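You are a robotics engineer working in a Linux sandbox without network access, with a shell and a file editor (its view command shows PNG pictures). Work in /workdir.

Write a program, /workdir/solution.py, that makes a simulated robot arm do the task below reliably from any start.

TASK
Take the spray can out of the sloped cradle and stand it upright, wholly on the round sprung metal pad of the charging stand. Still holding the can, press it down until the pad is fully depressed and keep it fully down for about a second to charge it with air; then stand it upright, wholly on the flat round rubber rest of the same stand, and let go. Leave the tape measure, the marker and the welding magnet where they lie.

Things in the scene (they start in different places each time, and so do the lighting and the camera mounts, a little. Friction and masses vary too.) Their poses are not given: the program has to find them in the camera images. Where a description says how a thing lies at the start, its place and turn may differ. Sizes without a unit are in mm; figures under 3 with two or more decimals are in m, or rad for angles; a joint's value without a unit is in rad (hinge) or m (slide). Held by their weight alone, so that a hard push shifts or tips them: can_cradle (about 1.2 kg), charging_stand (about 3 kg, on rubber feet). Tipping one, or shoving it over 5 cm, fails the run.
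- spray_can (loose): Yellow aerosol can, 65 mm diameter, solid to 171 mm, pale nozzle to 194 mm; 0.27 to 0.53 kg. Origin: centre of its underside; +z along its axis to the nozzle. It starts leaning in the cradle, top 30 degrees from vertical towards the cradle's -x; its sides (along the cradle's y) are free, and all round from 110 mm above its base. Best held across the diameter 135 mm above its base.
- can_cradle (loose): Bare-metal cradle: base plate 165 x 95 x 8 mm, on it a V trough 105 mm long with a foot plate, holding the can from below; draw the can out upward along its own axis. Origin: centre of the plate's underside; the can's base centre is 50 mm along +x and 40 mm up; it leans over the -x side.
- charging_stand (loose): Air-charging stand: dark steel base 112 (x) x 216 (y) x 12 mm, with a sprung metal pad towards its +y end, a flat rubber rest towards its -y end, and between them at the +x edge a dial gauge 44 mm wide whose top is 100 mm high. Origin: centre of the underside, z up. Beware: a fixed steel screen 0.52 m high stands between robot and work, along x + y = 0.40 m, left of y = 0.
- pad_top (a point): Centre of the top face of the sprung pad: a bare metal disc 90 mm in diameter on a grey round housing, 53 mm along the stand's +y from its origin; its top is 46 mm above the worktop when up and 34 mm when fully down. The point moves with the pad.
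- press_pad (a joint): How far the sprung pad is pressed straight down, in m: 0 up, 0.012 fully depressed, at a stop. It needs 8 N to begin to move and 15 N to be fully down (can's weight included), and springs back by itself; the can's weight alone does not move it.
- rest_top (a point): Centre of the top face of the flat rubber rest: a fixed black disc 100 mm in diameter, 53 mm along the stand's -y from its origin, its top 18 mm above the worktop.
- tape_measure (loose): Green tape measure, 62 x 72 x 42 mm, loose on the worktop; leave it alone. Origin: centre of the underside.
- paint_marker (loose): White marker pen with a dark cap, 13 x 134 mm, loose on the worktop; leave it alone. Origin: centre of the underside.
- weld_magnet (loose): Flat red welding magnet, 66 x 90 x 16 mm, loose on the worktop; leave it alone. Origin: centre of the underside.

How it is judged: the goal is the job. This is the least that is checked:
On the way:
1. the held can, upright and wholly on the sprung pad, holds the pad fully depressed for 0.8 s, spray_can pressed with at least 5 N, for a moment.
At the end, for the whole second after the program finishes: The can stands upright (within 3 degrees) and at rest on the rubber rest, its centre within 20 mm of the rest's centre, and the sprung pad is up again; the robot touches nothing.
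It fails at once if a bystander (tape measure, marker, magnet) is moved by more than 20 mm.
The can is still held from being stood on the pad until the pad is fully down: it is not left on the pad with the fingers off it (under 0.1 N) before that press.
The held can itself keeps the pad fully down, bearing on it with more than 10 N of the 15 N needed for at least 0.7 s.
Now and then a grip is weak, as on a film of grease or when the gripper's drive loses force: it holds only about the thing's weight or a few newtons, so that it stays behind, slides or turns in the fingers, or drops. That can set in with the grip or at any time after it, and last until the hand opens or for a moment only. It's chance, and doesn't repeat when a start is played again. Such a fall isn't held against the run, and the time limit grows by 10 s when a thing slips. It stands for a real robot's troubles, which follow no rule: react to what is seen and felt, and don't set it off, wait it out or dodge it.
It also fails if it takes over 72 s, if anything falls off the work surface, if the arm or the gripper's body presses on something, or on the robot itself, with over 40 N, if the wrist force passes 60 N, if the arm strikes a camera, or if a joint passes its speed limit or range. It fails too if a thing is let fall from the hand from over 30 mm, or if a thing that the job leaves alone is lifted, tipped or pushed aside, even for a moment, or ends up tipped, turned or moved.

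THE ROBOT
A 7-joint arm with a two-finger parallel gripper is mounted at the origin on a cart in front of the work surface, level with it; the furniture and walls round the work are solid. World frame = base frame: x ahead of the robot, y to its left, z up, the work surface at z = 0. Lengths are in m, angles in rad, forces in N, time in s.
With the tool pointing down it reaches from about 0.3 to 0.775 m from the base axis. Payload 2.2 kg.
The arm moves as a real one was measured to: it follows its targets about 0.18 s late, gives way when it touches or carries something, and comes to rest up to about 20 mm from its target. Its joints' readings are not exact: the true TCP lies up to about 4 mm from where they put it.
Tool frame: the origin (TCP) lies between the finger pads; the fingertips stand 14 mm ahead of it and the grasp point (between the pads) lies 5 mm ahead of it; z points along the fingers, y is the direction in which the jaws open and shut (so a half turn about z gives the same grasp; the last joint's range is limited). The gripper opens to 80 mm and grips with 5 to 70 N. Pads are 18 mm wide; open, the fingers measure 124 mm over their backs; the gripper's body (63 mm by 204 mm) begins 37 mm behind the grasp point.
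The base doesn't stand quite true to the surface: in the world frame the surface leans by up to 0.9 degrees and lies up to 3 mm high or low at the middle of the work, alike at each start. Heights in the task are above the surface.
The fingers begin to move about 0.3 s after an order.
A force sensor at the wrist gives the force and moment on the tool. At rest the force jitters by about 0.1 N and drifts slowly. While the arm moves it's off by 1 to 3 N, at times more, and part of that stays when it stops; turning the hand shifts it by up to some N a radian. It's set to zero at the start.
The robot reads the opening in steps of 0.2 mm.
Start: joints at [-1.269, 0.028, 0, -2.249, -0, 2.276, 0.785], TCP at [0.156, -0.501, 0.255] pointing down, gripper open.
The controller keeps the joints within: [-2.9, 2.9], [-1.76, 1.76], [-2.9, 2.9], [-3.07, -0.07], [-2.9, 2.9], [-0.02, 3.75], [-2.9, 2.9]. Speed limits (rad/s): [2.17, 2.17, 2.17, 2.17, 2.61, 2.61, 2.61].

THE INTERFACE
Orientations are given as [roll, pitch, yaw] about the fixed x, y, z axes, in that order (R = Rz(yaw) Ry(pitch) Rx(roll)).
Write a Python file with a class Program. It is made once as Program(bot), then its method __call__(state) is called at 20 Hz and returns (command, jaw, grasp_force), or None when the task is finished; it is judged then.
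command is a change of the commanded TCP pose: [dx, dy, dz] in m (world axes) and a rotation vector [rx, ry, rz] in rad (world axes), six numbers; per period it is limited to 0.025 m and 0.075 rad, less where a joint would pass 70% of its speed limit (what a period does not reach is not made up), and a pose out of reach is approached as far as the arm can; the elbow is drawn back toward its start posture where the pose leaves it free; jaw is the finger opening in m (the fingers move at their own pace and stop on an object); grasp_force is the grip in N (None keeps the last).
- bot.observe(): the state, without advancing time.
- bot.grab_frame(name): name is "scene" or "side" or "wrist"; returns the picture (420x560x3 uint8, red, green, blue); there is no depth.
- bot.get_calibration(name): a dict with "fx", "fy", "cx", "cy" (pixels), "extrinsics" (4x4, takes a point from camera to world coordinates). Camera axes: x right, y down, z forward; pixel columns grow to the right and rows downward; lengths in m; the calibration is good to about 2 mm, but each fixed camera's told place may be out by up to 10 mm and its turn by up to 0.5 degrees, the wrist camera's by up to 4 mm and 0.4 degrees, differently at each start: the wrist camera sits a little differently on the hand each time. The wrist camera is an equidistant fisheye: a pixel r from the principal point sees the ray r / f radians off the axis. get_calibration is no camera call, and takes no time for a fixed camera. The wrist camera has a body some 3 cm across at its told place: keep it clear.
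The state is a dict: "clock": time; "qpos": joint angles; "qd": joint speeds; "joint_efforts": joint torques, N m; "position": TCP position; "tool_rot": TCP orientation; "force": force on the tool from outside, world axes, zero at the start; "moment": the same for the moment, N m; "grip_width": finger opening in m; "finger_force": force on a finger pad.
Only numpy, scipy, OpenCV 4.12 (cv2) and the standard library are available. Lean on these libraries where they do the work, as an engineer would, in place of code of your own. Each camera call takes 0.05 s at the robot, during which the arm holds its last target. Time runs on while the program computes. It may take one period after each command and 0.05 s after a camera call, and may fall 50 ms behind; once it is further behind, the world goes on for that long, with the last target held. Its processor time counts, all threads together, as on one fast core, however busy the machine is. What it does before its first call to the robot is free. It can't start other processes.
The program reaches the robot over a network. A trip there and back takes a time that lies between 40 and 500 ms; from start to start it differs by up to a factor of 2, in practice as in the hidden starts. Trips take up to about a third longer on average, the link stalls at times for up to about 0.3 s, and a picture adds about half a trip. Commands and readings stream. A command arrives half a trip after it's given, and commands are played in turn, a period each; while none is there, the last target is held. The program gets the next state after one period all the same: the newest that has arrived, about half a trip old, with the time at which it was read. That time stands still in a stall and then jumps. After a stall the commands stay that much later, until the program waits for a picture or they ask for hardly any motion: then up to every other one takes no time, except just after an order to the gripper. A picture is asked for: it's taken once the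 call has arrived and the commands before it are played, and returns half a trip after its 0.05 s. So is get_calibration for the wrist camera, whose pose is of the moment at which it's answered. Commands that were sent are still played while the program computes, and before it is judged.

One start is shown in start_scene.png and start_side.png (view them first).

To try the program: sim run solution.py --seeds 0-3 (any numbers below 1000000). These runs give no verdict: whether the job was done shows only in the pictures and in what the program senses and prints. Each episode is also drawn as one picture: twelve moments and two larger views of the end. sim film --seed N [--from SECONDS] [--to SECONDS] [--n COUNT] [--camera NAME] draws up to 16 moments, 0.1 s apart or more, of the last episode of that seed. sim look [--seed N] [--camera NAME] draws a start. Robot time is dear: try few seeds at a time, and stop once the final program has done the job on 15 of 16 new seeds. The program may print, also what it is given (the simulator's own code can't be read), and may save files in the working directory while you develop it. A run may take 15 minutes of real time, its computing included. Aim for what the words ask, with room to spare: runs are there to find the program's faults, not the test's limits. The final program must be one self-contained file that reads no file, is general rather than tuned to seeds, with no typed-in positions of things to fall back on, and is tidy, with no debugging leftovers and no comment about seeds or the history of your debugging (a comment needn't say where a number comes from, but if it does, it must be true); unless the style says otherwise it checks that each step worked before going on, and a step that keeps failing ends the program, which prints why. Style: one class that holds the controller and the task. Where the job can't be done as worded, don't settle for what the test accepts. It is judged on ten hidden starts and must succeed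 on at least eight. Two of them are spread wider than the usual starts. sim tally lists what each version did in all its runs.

View /workdir/start_scene.png

View /workdir/start_side.png

```bash
cd /workdir; ls -la; sim --help; sim run --help; sim look --help; sim film --help; nproc; python3 -c "import cv2,scipy,numpy;print(cv2.__version__,scipy.__version__,numpy.__version__)"
```

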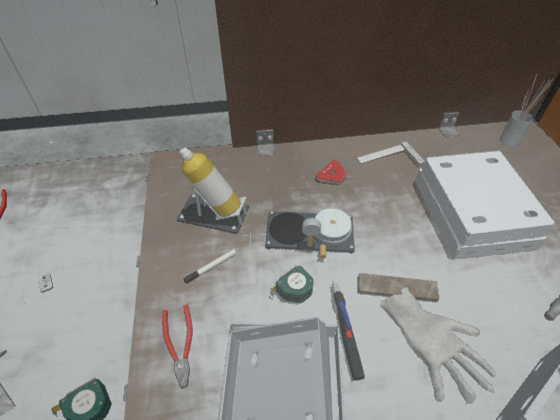

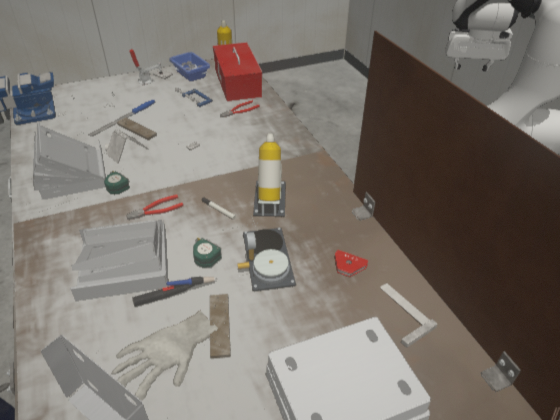

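```text
total 648
drwxr-xr-x  3 agent agent   4096 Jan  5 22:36 .
drwxr-xr-x 23 root  root    4096 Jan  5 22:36 ..
drwxr-xr-x  2 agent agent   4096 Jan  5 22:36 pics
-rw-r--r--  1 agent agent 354495 Jan  1  1970 start_scene.png
-rw-r--r--  1 agent agent 291035 Jan  1  1970 start_side.png
usage: sim [-h] {run,look,film,tally} ...

positional arguments:
  {run,look,film,tally}

options:
  -h, --help            show this help message and exit
usage: sim run [-h] [--seeds SEEDS] [--film] program

positional arguments:
  program

options:
  -h, --help     show this help message and exit
  --seeds SEEDS
  --film
usage: sim look [-h] [--seed SEED] [--camera CAMERA]

options:
  -h, --help       show this help message and exit
  --seed SEED
  --camera CAMERA
usage: sim film [-h] [--seed SEED] [--from START] [--to STOP] [--n N]
                [--camera CAMERA]

options:
  -h, --help       show this help message and exit
  --seed SEED
  --from START
  --to STOP
  --n N
  --camera CAMERA
4
4.12.0 1.16.1 2.3.5
```

```bash
cd /workdir; sim tally; for s in 1 2 3; do sim look --seed $s; done; sim look --seed 1 --camera wrist; ls -R pics
```

```text
no runs yet
picture: /workdir/pics/look_1.png
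picture: /workdir/pics/look_2.png
picture: /workdir/pics/look_3.png
picture: /workdir/pics/look_4.png
pics:
look_1.png
look_2.png
look_3.png
look_4.png
```

View /workdir/pics/look_1.png

View /workdir/pics/look_2.png

View /workdir/pics/look_3.png

View /workdir/pics/look_4.png

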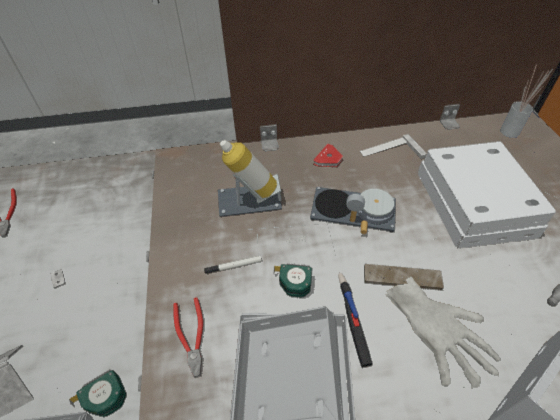

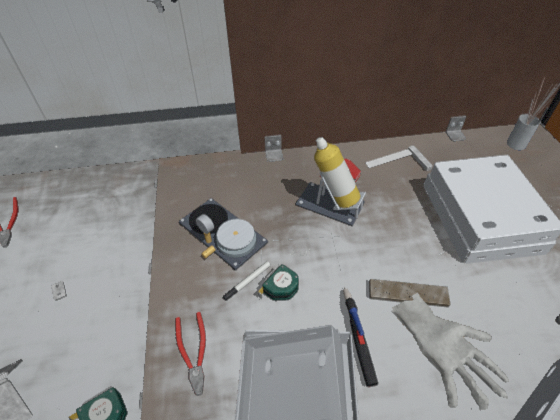

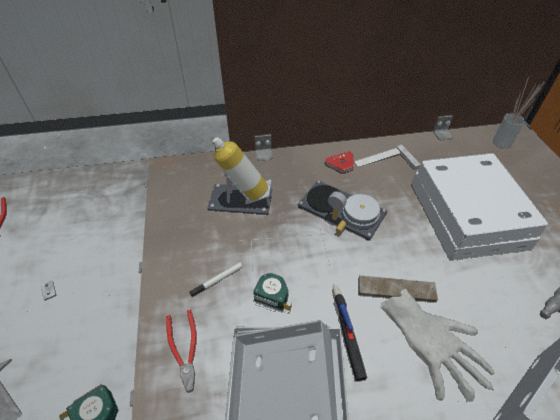

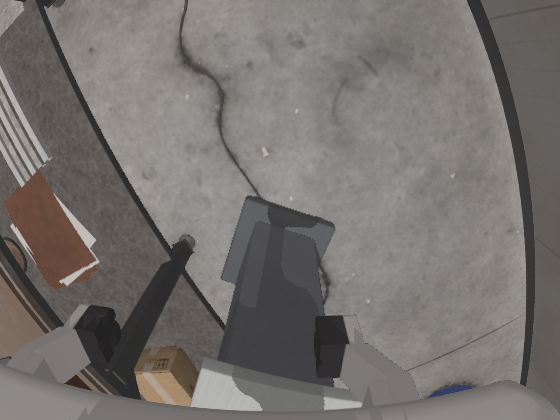

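```bash
cd /workdir; mkdir -p data; cat > probe.py <<'E'
import numpy as np, pickle, time
class Program:
    def __init__(s, bot):
        s.bot=bot
    def __call__(s, st):
        d={'st':st}
        for n in ('scene','side','wrist'):
            d[n]=(s.bot.grab_frame(n), s.bot.get_calibration(n))
            print(n, s.bot.observe()['clock'], {k:np.round(v,4).tolist() for k,v in d[n][1].items()})
        print(st)
        pickle.dump(d,open('/workdir/data/p_%d.pkl'%(time.time()*1000),'wb'))
        return None
E
sim run probe.py --seeds 0-2; ls data pics
```

```bash
cd /workdir; for s in $(seq 4 19); do sim look --seed $s; done | tail -1; ls pics
```

```text
seed 0: ran (1.75 s)
  peaks (forces smoothed over 0.04 s; joint_speed as a share of its limit): {'wrist_N': 0.05, 'joint_speed': 0.0}
  printed:
    scene 0.1083 {'fx': 401.9968, 'fy': 401.9968, 'cx': 286.383, 'cy': 204.3109, 'extrinsics': [[-0.5449, 0.6092, -0.5761, 1.0944], [0.8385, 0.3987, -0.3715, 0.6504], [0.0033, -0.6855, -0.7281, 0.8025], [0.0, 0.0, 0.0, 1.0]]}
    side 0.2333 {'fx': 496.0635, 'fy': 496.0635, 'cx': 275.4734, 'cy': 215.0778, 'extrinsics': [[-0.9228, -0.2588, 0.2853, 0.1313], [-0.3852, 0.623, -0.6808, 1.2078], [-0.0016, -0.7381, -0.6746, 0.9813], [0.0, 0.0, 0.0, 1.0]]}
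    wrist 0.425 {'fx': 325.1923, 'fy': 325.1923, 'cx': 279.5968, 'cy': 210.7344, 'extrinsics': [[-0.9551, -0.2732, -0.1149, 0.1578], [-0.2964, 0.88, 0.3712, -0.5875], [-0.0003, 0.3885, -0.9214, 0.3311], [0.0, 0.0, 0.0, 1.0]]}
    {'clock': 0.0, 'qpos': array([-1.26910215e+00,  2.76124120e-02,  1.03938014e-04, -2.25260206e+00,
           -1.47517175e-07,  2.27659440e+00,  7.85404057e-01]), 'qd': array([-2.38079517e-03, -8.98337370e-04, -1.52720447e-03, -1.71772724e-04,
            1.39195557e-03,  3.04511659e-03,  1.54866332e-05]), 'joint_efforts': array([  0.22548275, -29.20041254,   0.24947194,  21.58796879,
             0.4777259 ,   2.45317975,   0.02928292]), 'position': array([ 0.15561727, -0.49988213,  0.25314604]), 'tool_rot': array([-3.14158992,  0.00362006, -1.2690052 ]), 'force': array([0., 0., 0.]), 'moment': array([-0.00243106, -0.0015725 , -0.00365671]), 'finger_force': 0.0, 'grip_width': 0.08058499999999999}
seed 1: ran (1.85 s)
  peaks (forces smoothed over 0.04 s; joint_speed as a share of its limit): {'wrist_N': 0.05, 'joint_speed': 0.0}
  printed:
    scene 0.1167 {'fx': 401.9968, 'fy': 401.9968, 'cx': 286.383, 'cy': 204.3109, 'extrinsics': [[-0.5721, 0.6094, -0.549, 1.1123], [0.8201, 0.4368, -0.3697, 0.67], [0.0146, -0.6617, -0.7496, 0.8013], [0.0, 0.0, 0.0, 1.0]]}
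    side 0.2667 {'fx': 496.0635, 'fy': 496.0635, 'cx': 275.4734, 'cy': 215.0778, 'extrinsics': [[-0.9303, -0.2531, 0.2654, 0.1492], [-0.3668, 0.6352, -0.6797, 1.2122], [0.0035, -0.7297, -0.6837, 1.0049], [0.0, 0.0, 0.0, 1.0]]}
    wrist 0.5167 {'fx': 325.1923, 'fy': 325.1923, 'cx': 279.5968, 'cy': 210.7344, 'extrinsics': [[-0.9551, -0.2732, -0.1149, 0.1578], [-0.2964, 0.88, 0.3712, -0.5875], [-0.0003, 0.3885, -0.9214, 0.3311], [0.0, 0.0, 0.0, 1.0]]}
    {'clock': 0.0, 'qpos': array([-1.26909960e+00,  2.76147539e-02,  1.00374283e-04, -2.25260460e+00,
            5.74351700e-07,  2.27660116e+00,  7.85399006e-01]), 'qd': array([-2.03507288e-03, -2.03265562e-05,  2.98341417e-03,  1.87350335e-03,
            1.68872591e-03,  1.25054803e-03,  6.92819601e-04]), 'joint_efforts': array([  0.22603996, -29.19626638,   0.25146515,  21.59290432,
             0.48141925,   2.45477216,   0.029218  ]), 'position': array([ 0.15561689, -0.49988246,  0.25314431]), 'tool_rot': array([-3.14158945,  0.00361819, -1.26900162]), 'force': array([0., 0., 0.]), 'moment': array([ 0.00360847, -0.00825602,  0.00244263]), 'finger_force': 0.0, 'grip_width': 0.08058499999999999}
seed 2: ran (1.7 s)
  peaks (forces smoothed over 0.04 s; joint_speed as a share of its limit): {'wrist_N': 0.05, 'joint_speed': 0.0}
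  printed:
    scene 0.0917 {'fx': 401.9968, 'fy': 401.9968, 'cx': 286.383, 'cy': 204.3109, 'extrinsics': [[-0.5788, 0.5991, -0.5532, 1.0885], [0.8151, 0.4441, -0.3719, 0.6533], [0.0228, -0.6662, -0.7454, 0.8073], [0.0, 0.0, 0.0, 1.0]]}
    side 0.2083 {'fx': 496.0635, 'fy': 496.0635, 'cx': 275.4734, 'cy': 215.0778, 'extrinsics': [[-0.921, -0.2563, 0.2935, 0.1554], [-0.3893, 0.6359, -0.6664, 1.2096], [-0.0158, -0.728, -0.6854, 1.0006], [0.0, 0.0, 0.0, 1.0]]}
    wrist 0.3833 {'fx': 325.1923, 'fy': 325.1923, 'cx': 279.5968, 'cy': 210.7344, 'extrinsics': [[-0.9551, -0.2732, -0.1149, 0.1578], [-0.2964, 0.88, 0.3712, -0.5875], [-0.0003, 0.3885, -0.9214, 0.3311], [0.0, 0.0, 0.0, 1.0]]}
    {'clock': 0.0, 'qpos': array([-1.26909616e+00,  2.76148414e-02,  1.02017812e-04, -2.25260229e+00,
           -2.20586134e-06,  2.27660321e+00,  7.85400709e-01]), 'qd': array([ 1.45719514e-03,  9.22964402e-04,  1.84762017e-03, -1.89535567e-03,
            1.39687189e-03,  4.42192036e-05, -3.79948420e-05]), 'joint_efforts': array([ 2.25407950e-01, -2.92000721e+01,  2.45268387e-01,  2.15879236e+01,
            4.78861787e-01,  2.45346114e+00,  2.47981949e-02]), 'position': array([ 0.15561956, -0.49988301,  0.25314544]), 'tool_rot': array([-3.14159152,  0.00361392, -1.26899644]), 'force': array([0., 0., 0.]), 'moment': array([ 0.00090878,  0.00474117, -0.00258222]), 'finger_force': 0.0, 'grip_width': 0.08058499999999999}
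3 run
data:
p_1799188750227.pkl
p_1799188750237.pkl
p_1799188750540.pkl

pics:
look_1.png
look_2.png
look_3.png
look_4.png
```

```text
picture: /workdir/pics/look_20.png
look_1.png
look_10.png
look_11.png
look_12.png
look_13.png
look_14.png
look_15.png
look_16.png
look_17.png
look_18.png
look_19.png
look_2.png
look_20.png
look_3.png
look_4.png
look_5.png
look_6.png
look_7.png
look_8.png
look_9.png
```

```bash
cd /workdir; python3 -c "
import cv2,numpy as np
ims=[cv2.imread('pics/look_%d.png'%i)[90:340,110:470] for i in range(5,21)]
cv2.imwrite('m.png',np.vstack([np.hstack(ims[i:i+4]) for i in range(0,16,4)]))
a=cv2.imread('start_scene.png')[130:310,160:400];b=cv2.imread('start_side.png')[120:300,160:400]
cv2.imwrite('z.png',cv2.resize(np.hstack([a,b]),None,fx=4,fy=4,interpolation=cv2.INTER_CUBIC))
"
```

View /workdir/m.png

View /workdir/z.png

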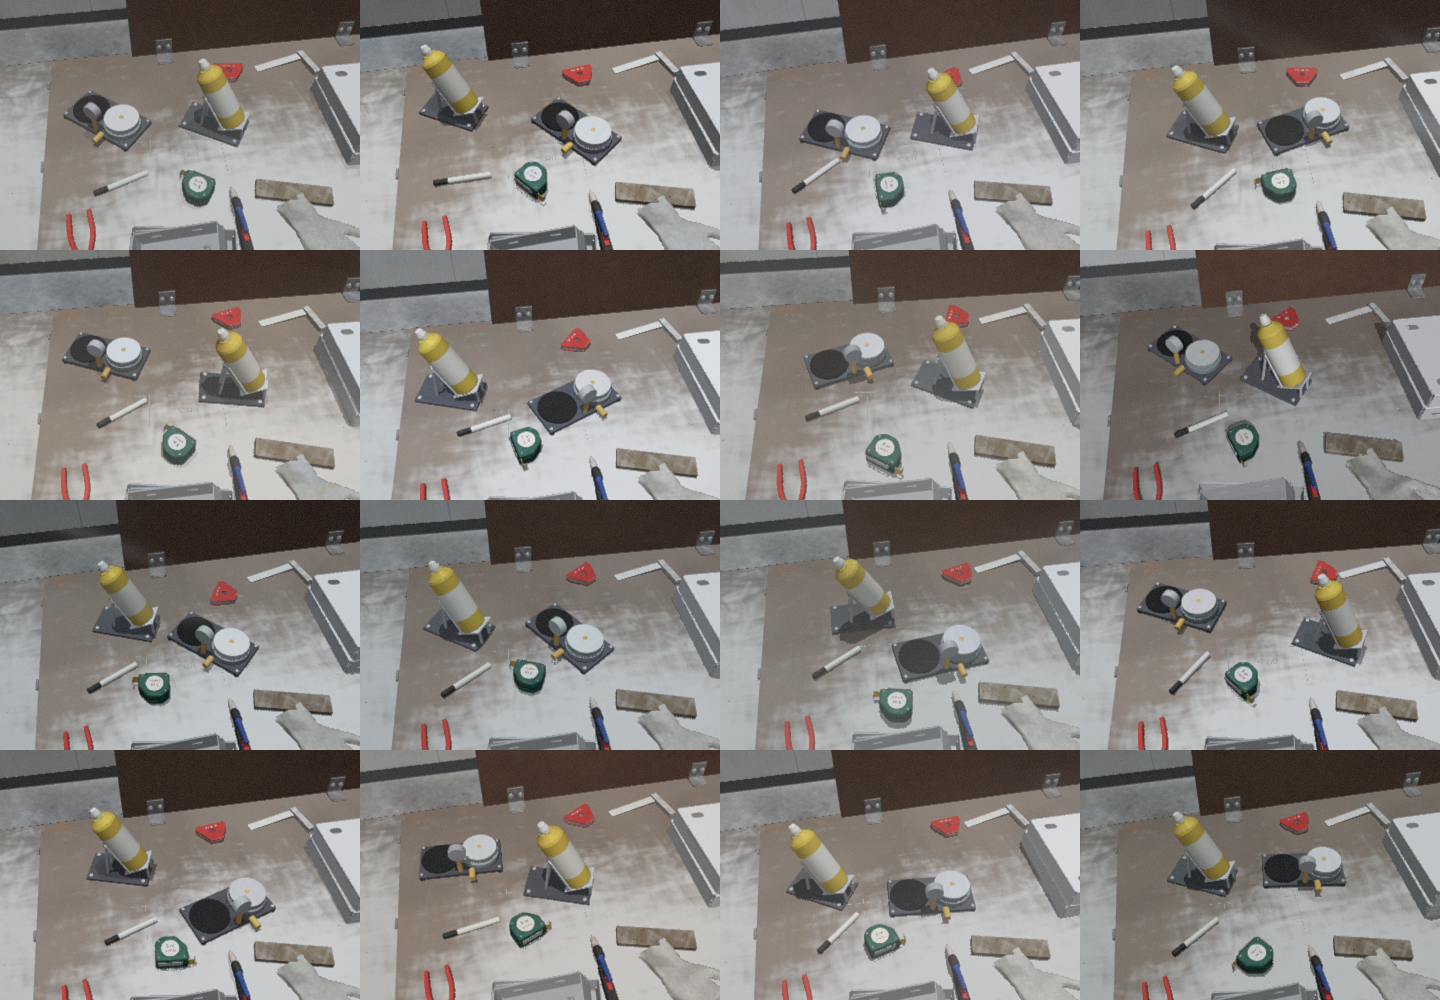

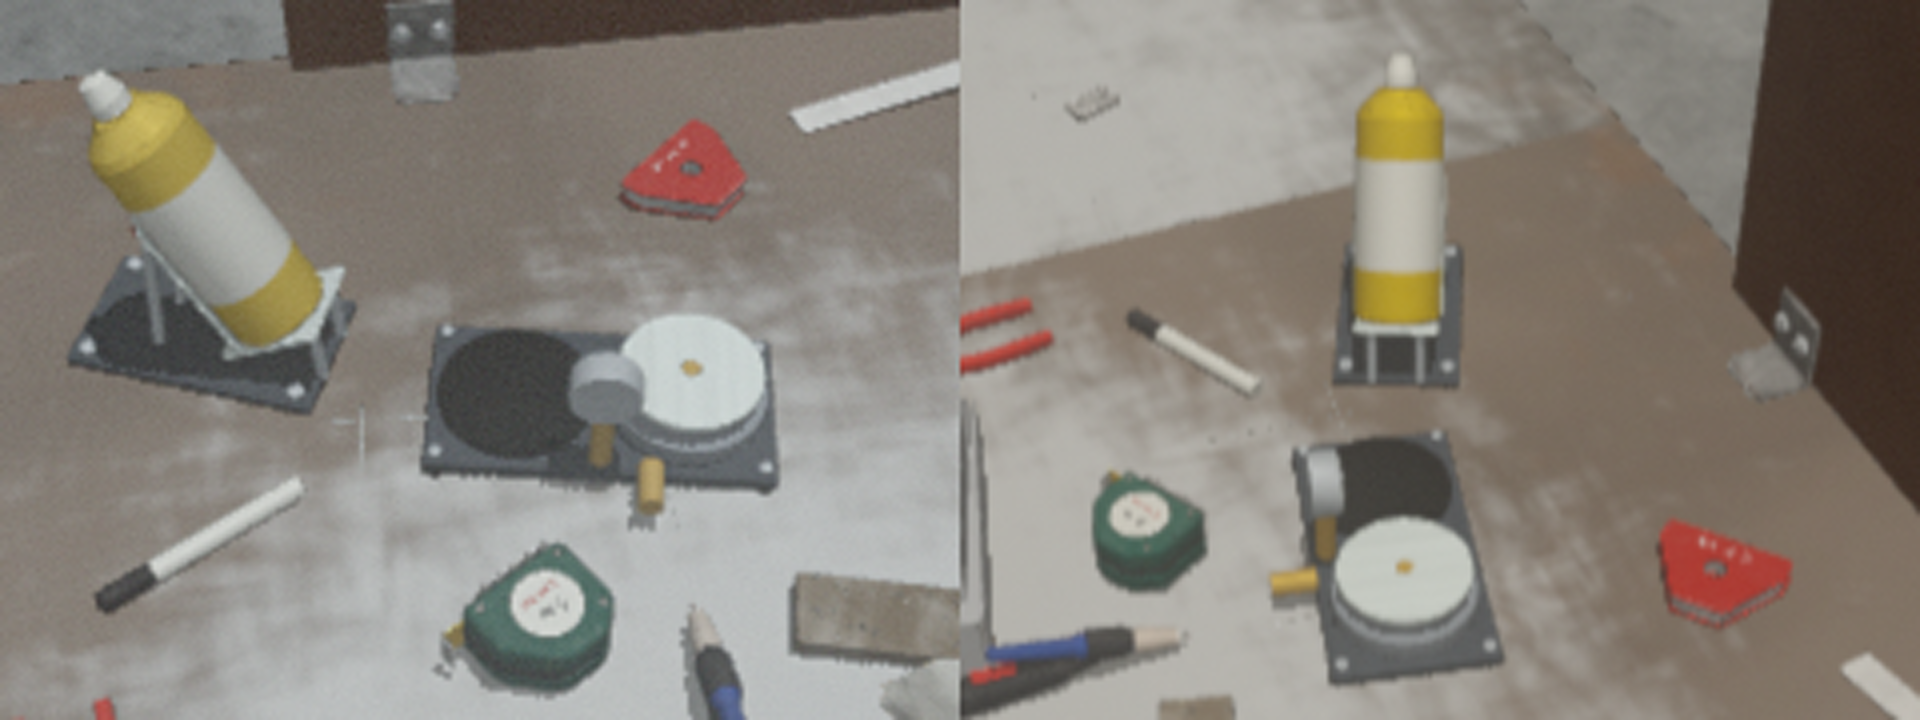

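```bash
cd /workdir; cat > top.py <<'E'
import cv2,numpy as np,pickle,glob
fs=sorted(glob.glob('data/p_*.pkl'))
for f in fs:
    d=pickle.load(open(f,'rb')); print(f,d['scene'][1]['extrinsics'][:3,3])
d=[pickle.load(open(f,'rb')) for f in fs]; d=[x for x in d if abs(x['scene'][1]['extrinsics'][0,3]-1.0944)<1e-3][0]
out=[]
for n in('scene','side'):
    im,c=d[n];T=np.array(c['extrinsics'])
    X,Y=np.meshgrid(np.arange(-.1,.9,.00125),np.arange(.8,-.2,-.00125))
    P=(np.stack([X,Y,0*X],-1)-T[:3,3])@T[:3,:3]
    o=cv2.remap(im[...,::-1],(c['fx']*P[...,0]/P[...,2]+c['cx']).astype('f'),(c['fy']*P[...,1]/P[...,2]+c['cy']).astype('f'),1)
    for k in range(10):
        cv2.line(o,(k*80,0),(k*80,800),(255,255,0));cv2.line(o,(0,k*80),(800,k*80),(255,255,0))
        cv2.putText(o,'%.1f'%(k*.1-.1),(k*80,795),0,.5,(0,255,255));cv2.putText(o,'%.1f'%(.8-k*.1),(0,k*80),0,.5,(0,255,255))
    out.append(o)
cv2.imwrite('m.png',np.hstack(out))
from scipy.spatial.transform import Rotation as R
Rt=R.from_euler('xyz',d['st']['tool_rot']).as_matrix();T=np.array(d['wrist'][1]['extrinsics'])
print(Rt.T@T[:3,:3],Rt.T@(T[:3,3]-d['st']['position']))
c=d['side'][1];T=np.array(c['extrinsics'])
for u,v in[(374,32),(354,191),(559,175)]:
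    r=T[:3,:3]@[(u-c['cx'])/c['fx'],(v-c['cy'])/c['fy'],1];t=(.4-T[0,3]-T[1,3])/(r[0]+r[1]);print(T[:3,3]+t*r)
c=d['scene'][1];T=np.array(c['extrinsics'])
for u,v in[(233,147),(535,120)]:
    r=T[:3,:3]@[(u-c['cx'])/c['fx'],(v-c['cy'])/c['fy'],1];t=(.4-T[0,3]-T[1,3])/(r[0]+r[1]);print(T[:3,3]+t*r)
E
python3 top.py
```

View /workdir/m.png

```text
data/p_1799188750227.pkl [1.1123226  0.67000919 0.80134174]
data/p_1799188750237.pkl [1.08853891 0.65333347 0.80726335]
data/p_1799188750540.pkl [1.09443411 0.65044677 0.80254916]
[[-8.53872654e-04 -9.22830169e-01 -3.85206113e-01]
 [ 9.99999598e-01 -6.82895539e-04 -5.80664994e-04]
 [ 2.72799639e-04 -3.85206454e-01  9.22830382e-01]] [ 0.08403716  0.02392319 -0.07822817]
[0.36622271 0.03377729 0.50263974]
[0.3611351  0.0388649  0.01368476]
[-0.04589588  0.44589588  0.48806289]
[0.39170285 0.00829715 0.05202517]
[-0.33773378  0.73773378  0.00147477]
```

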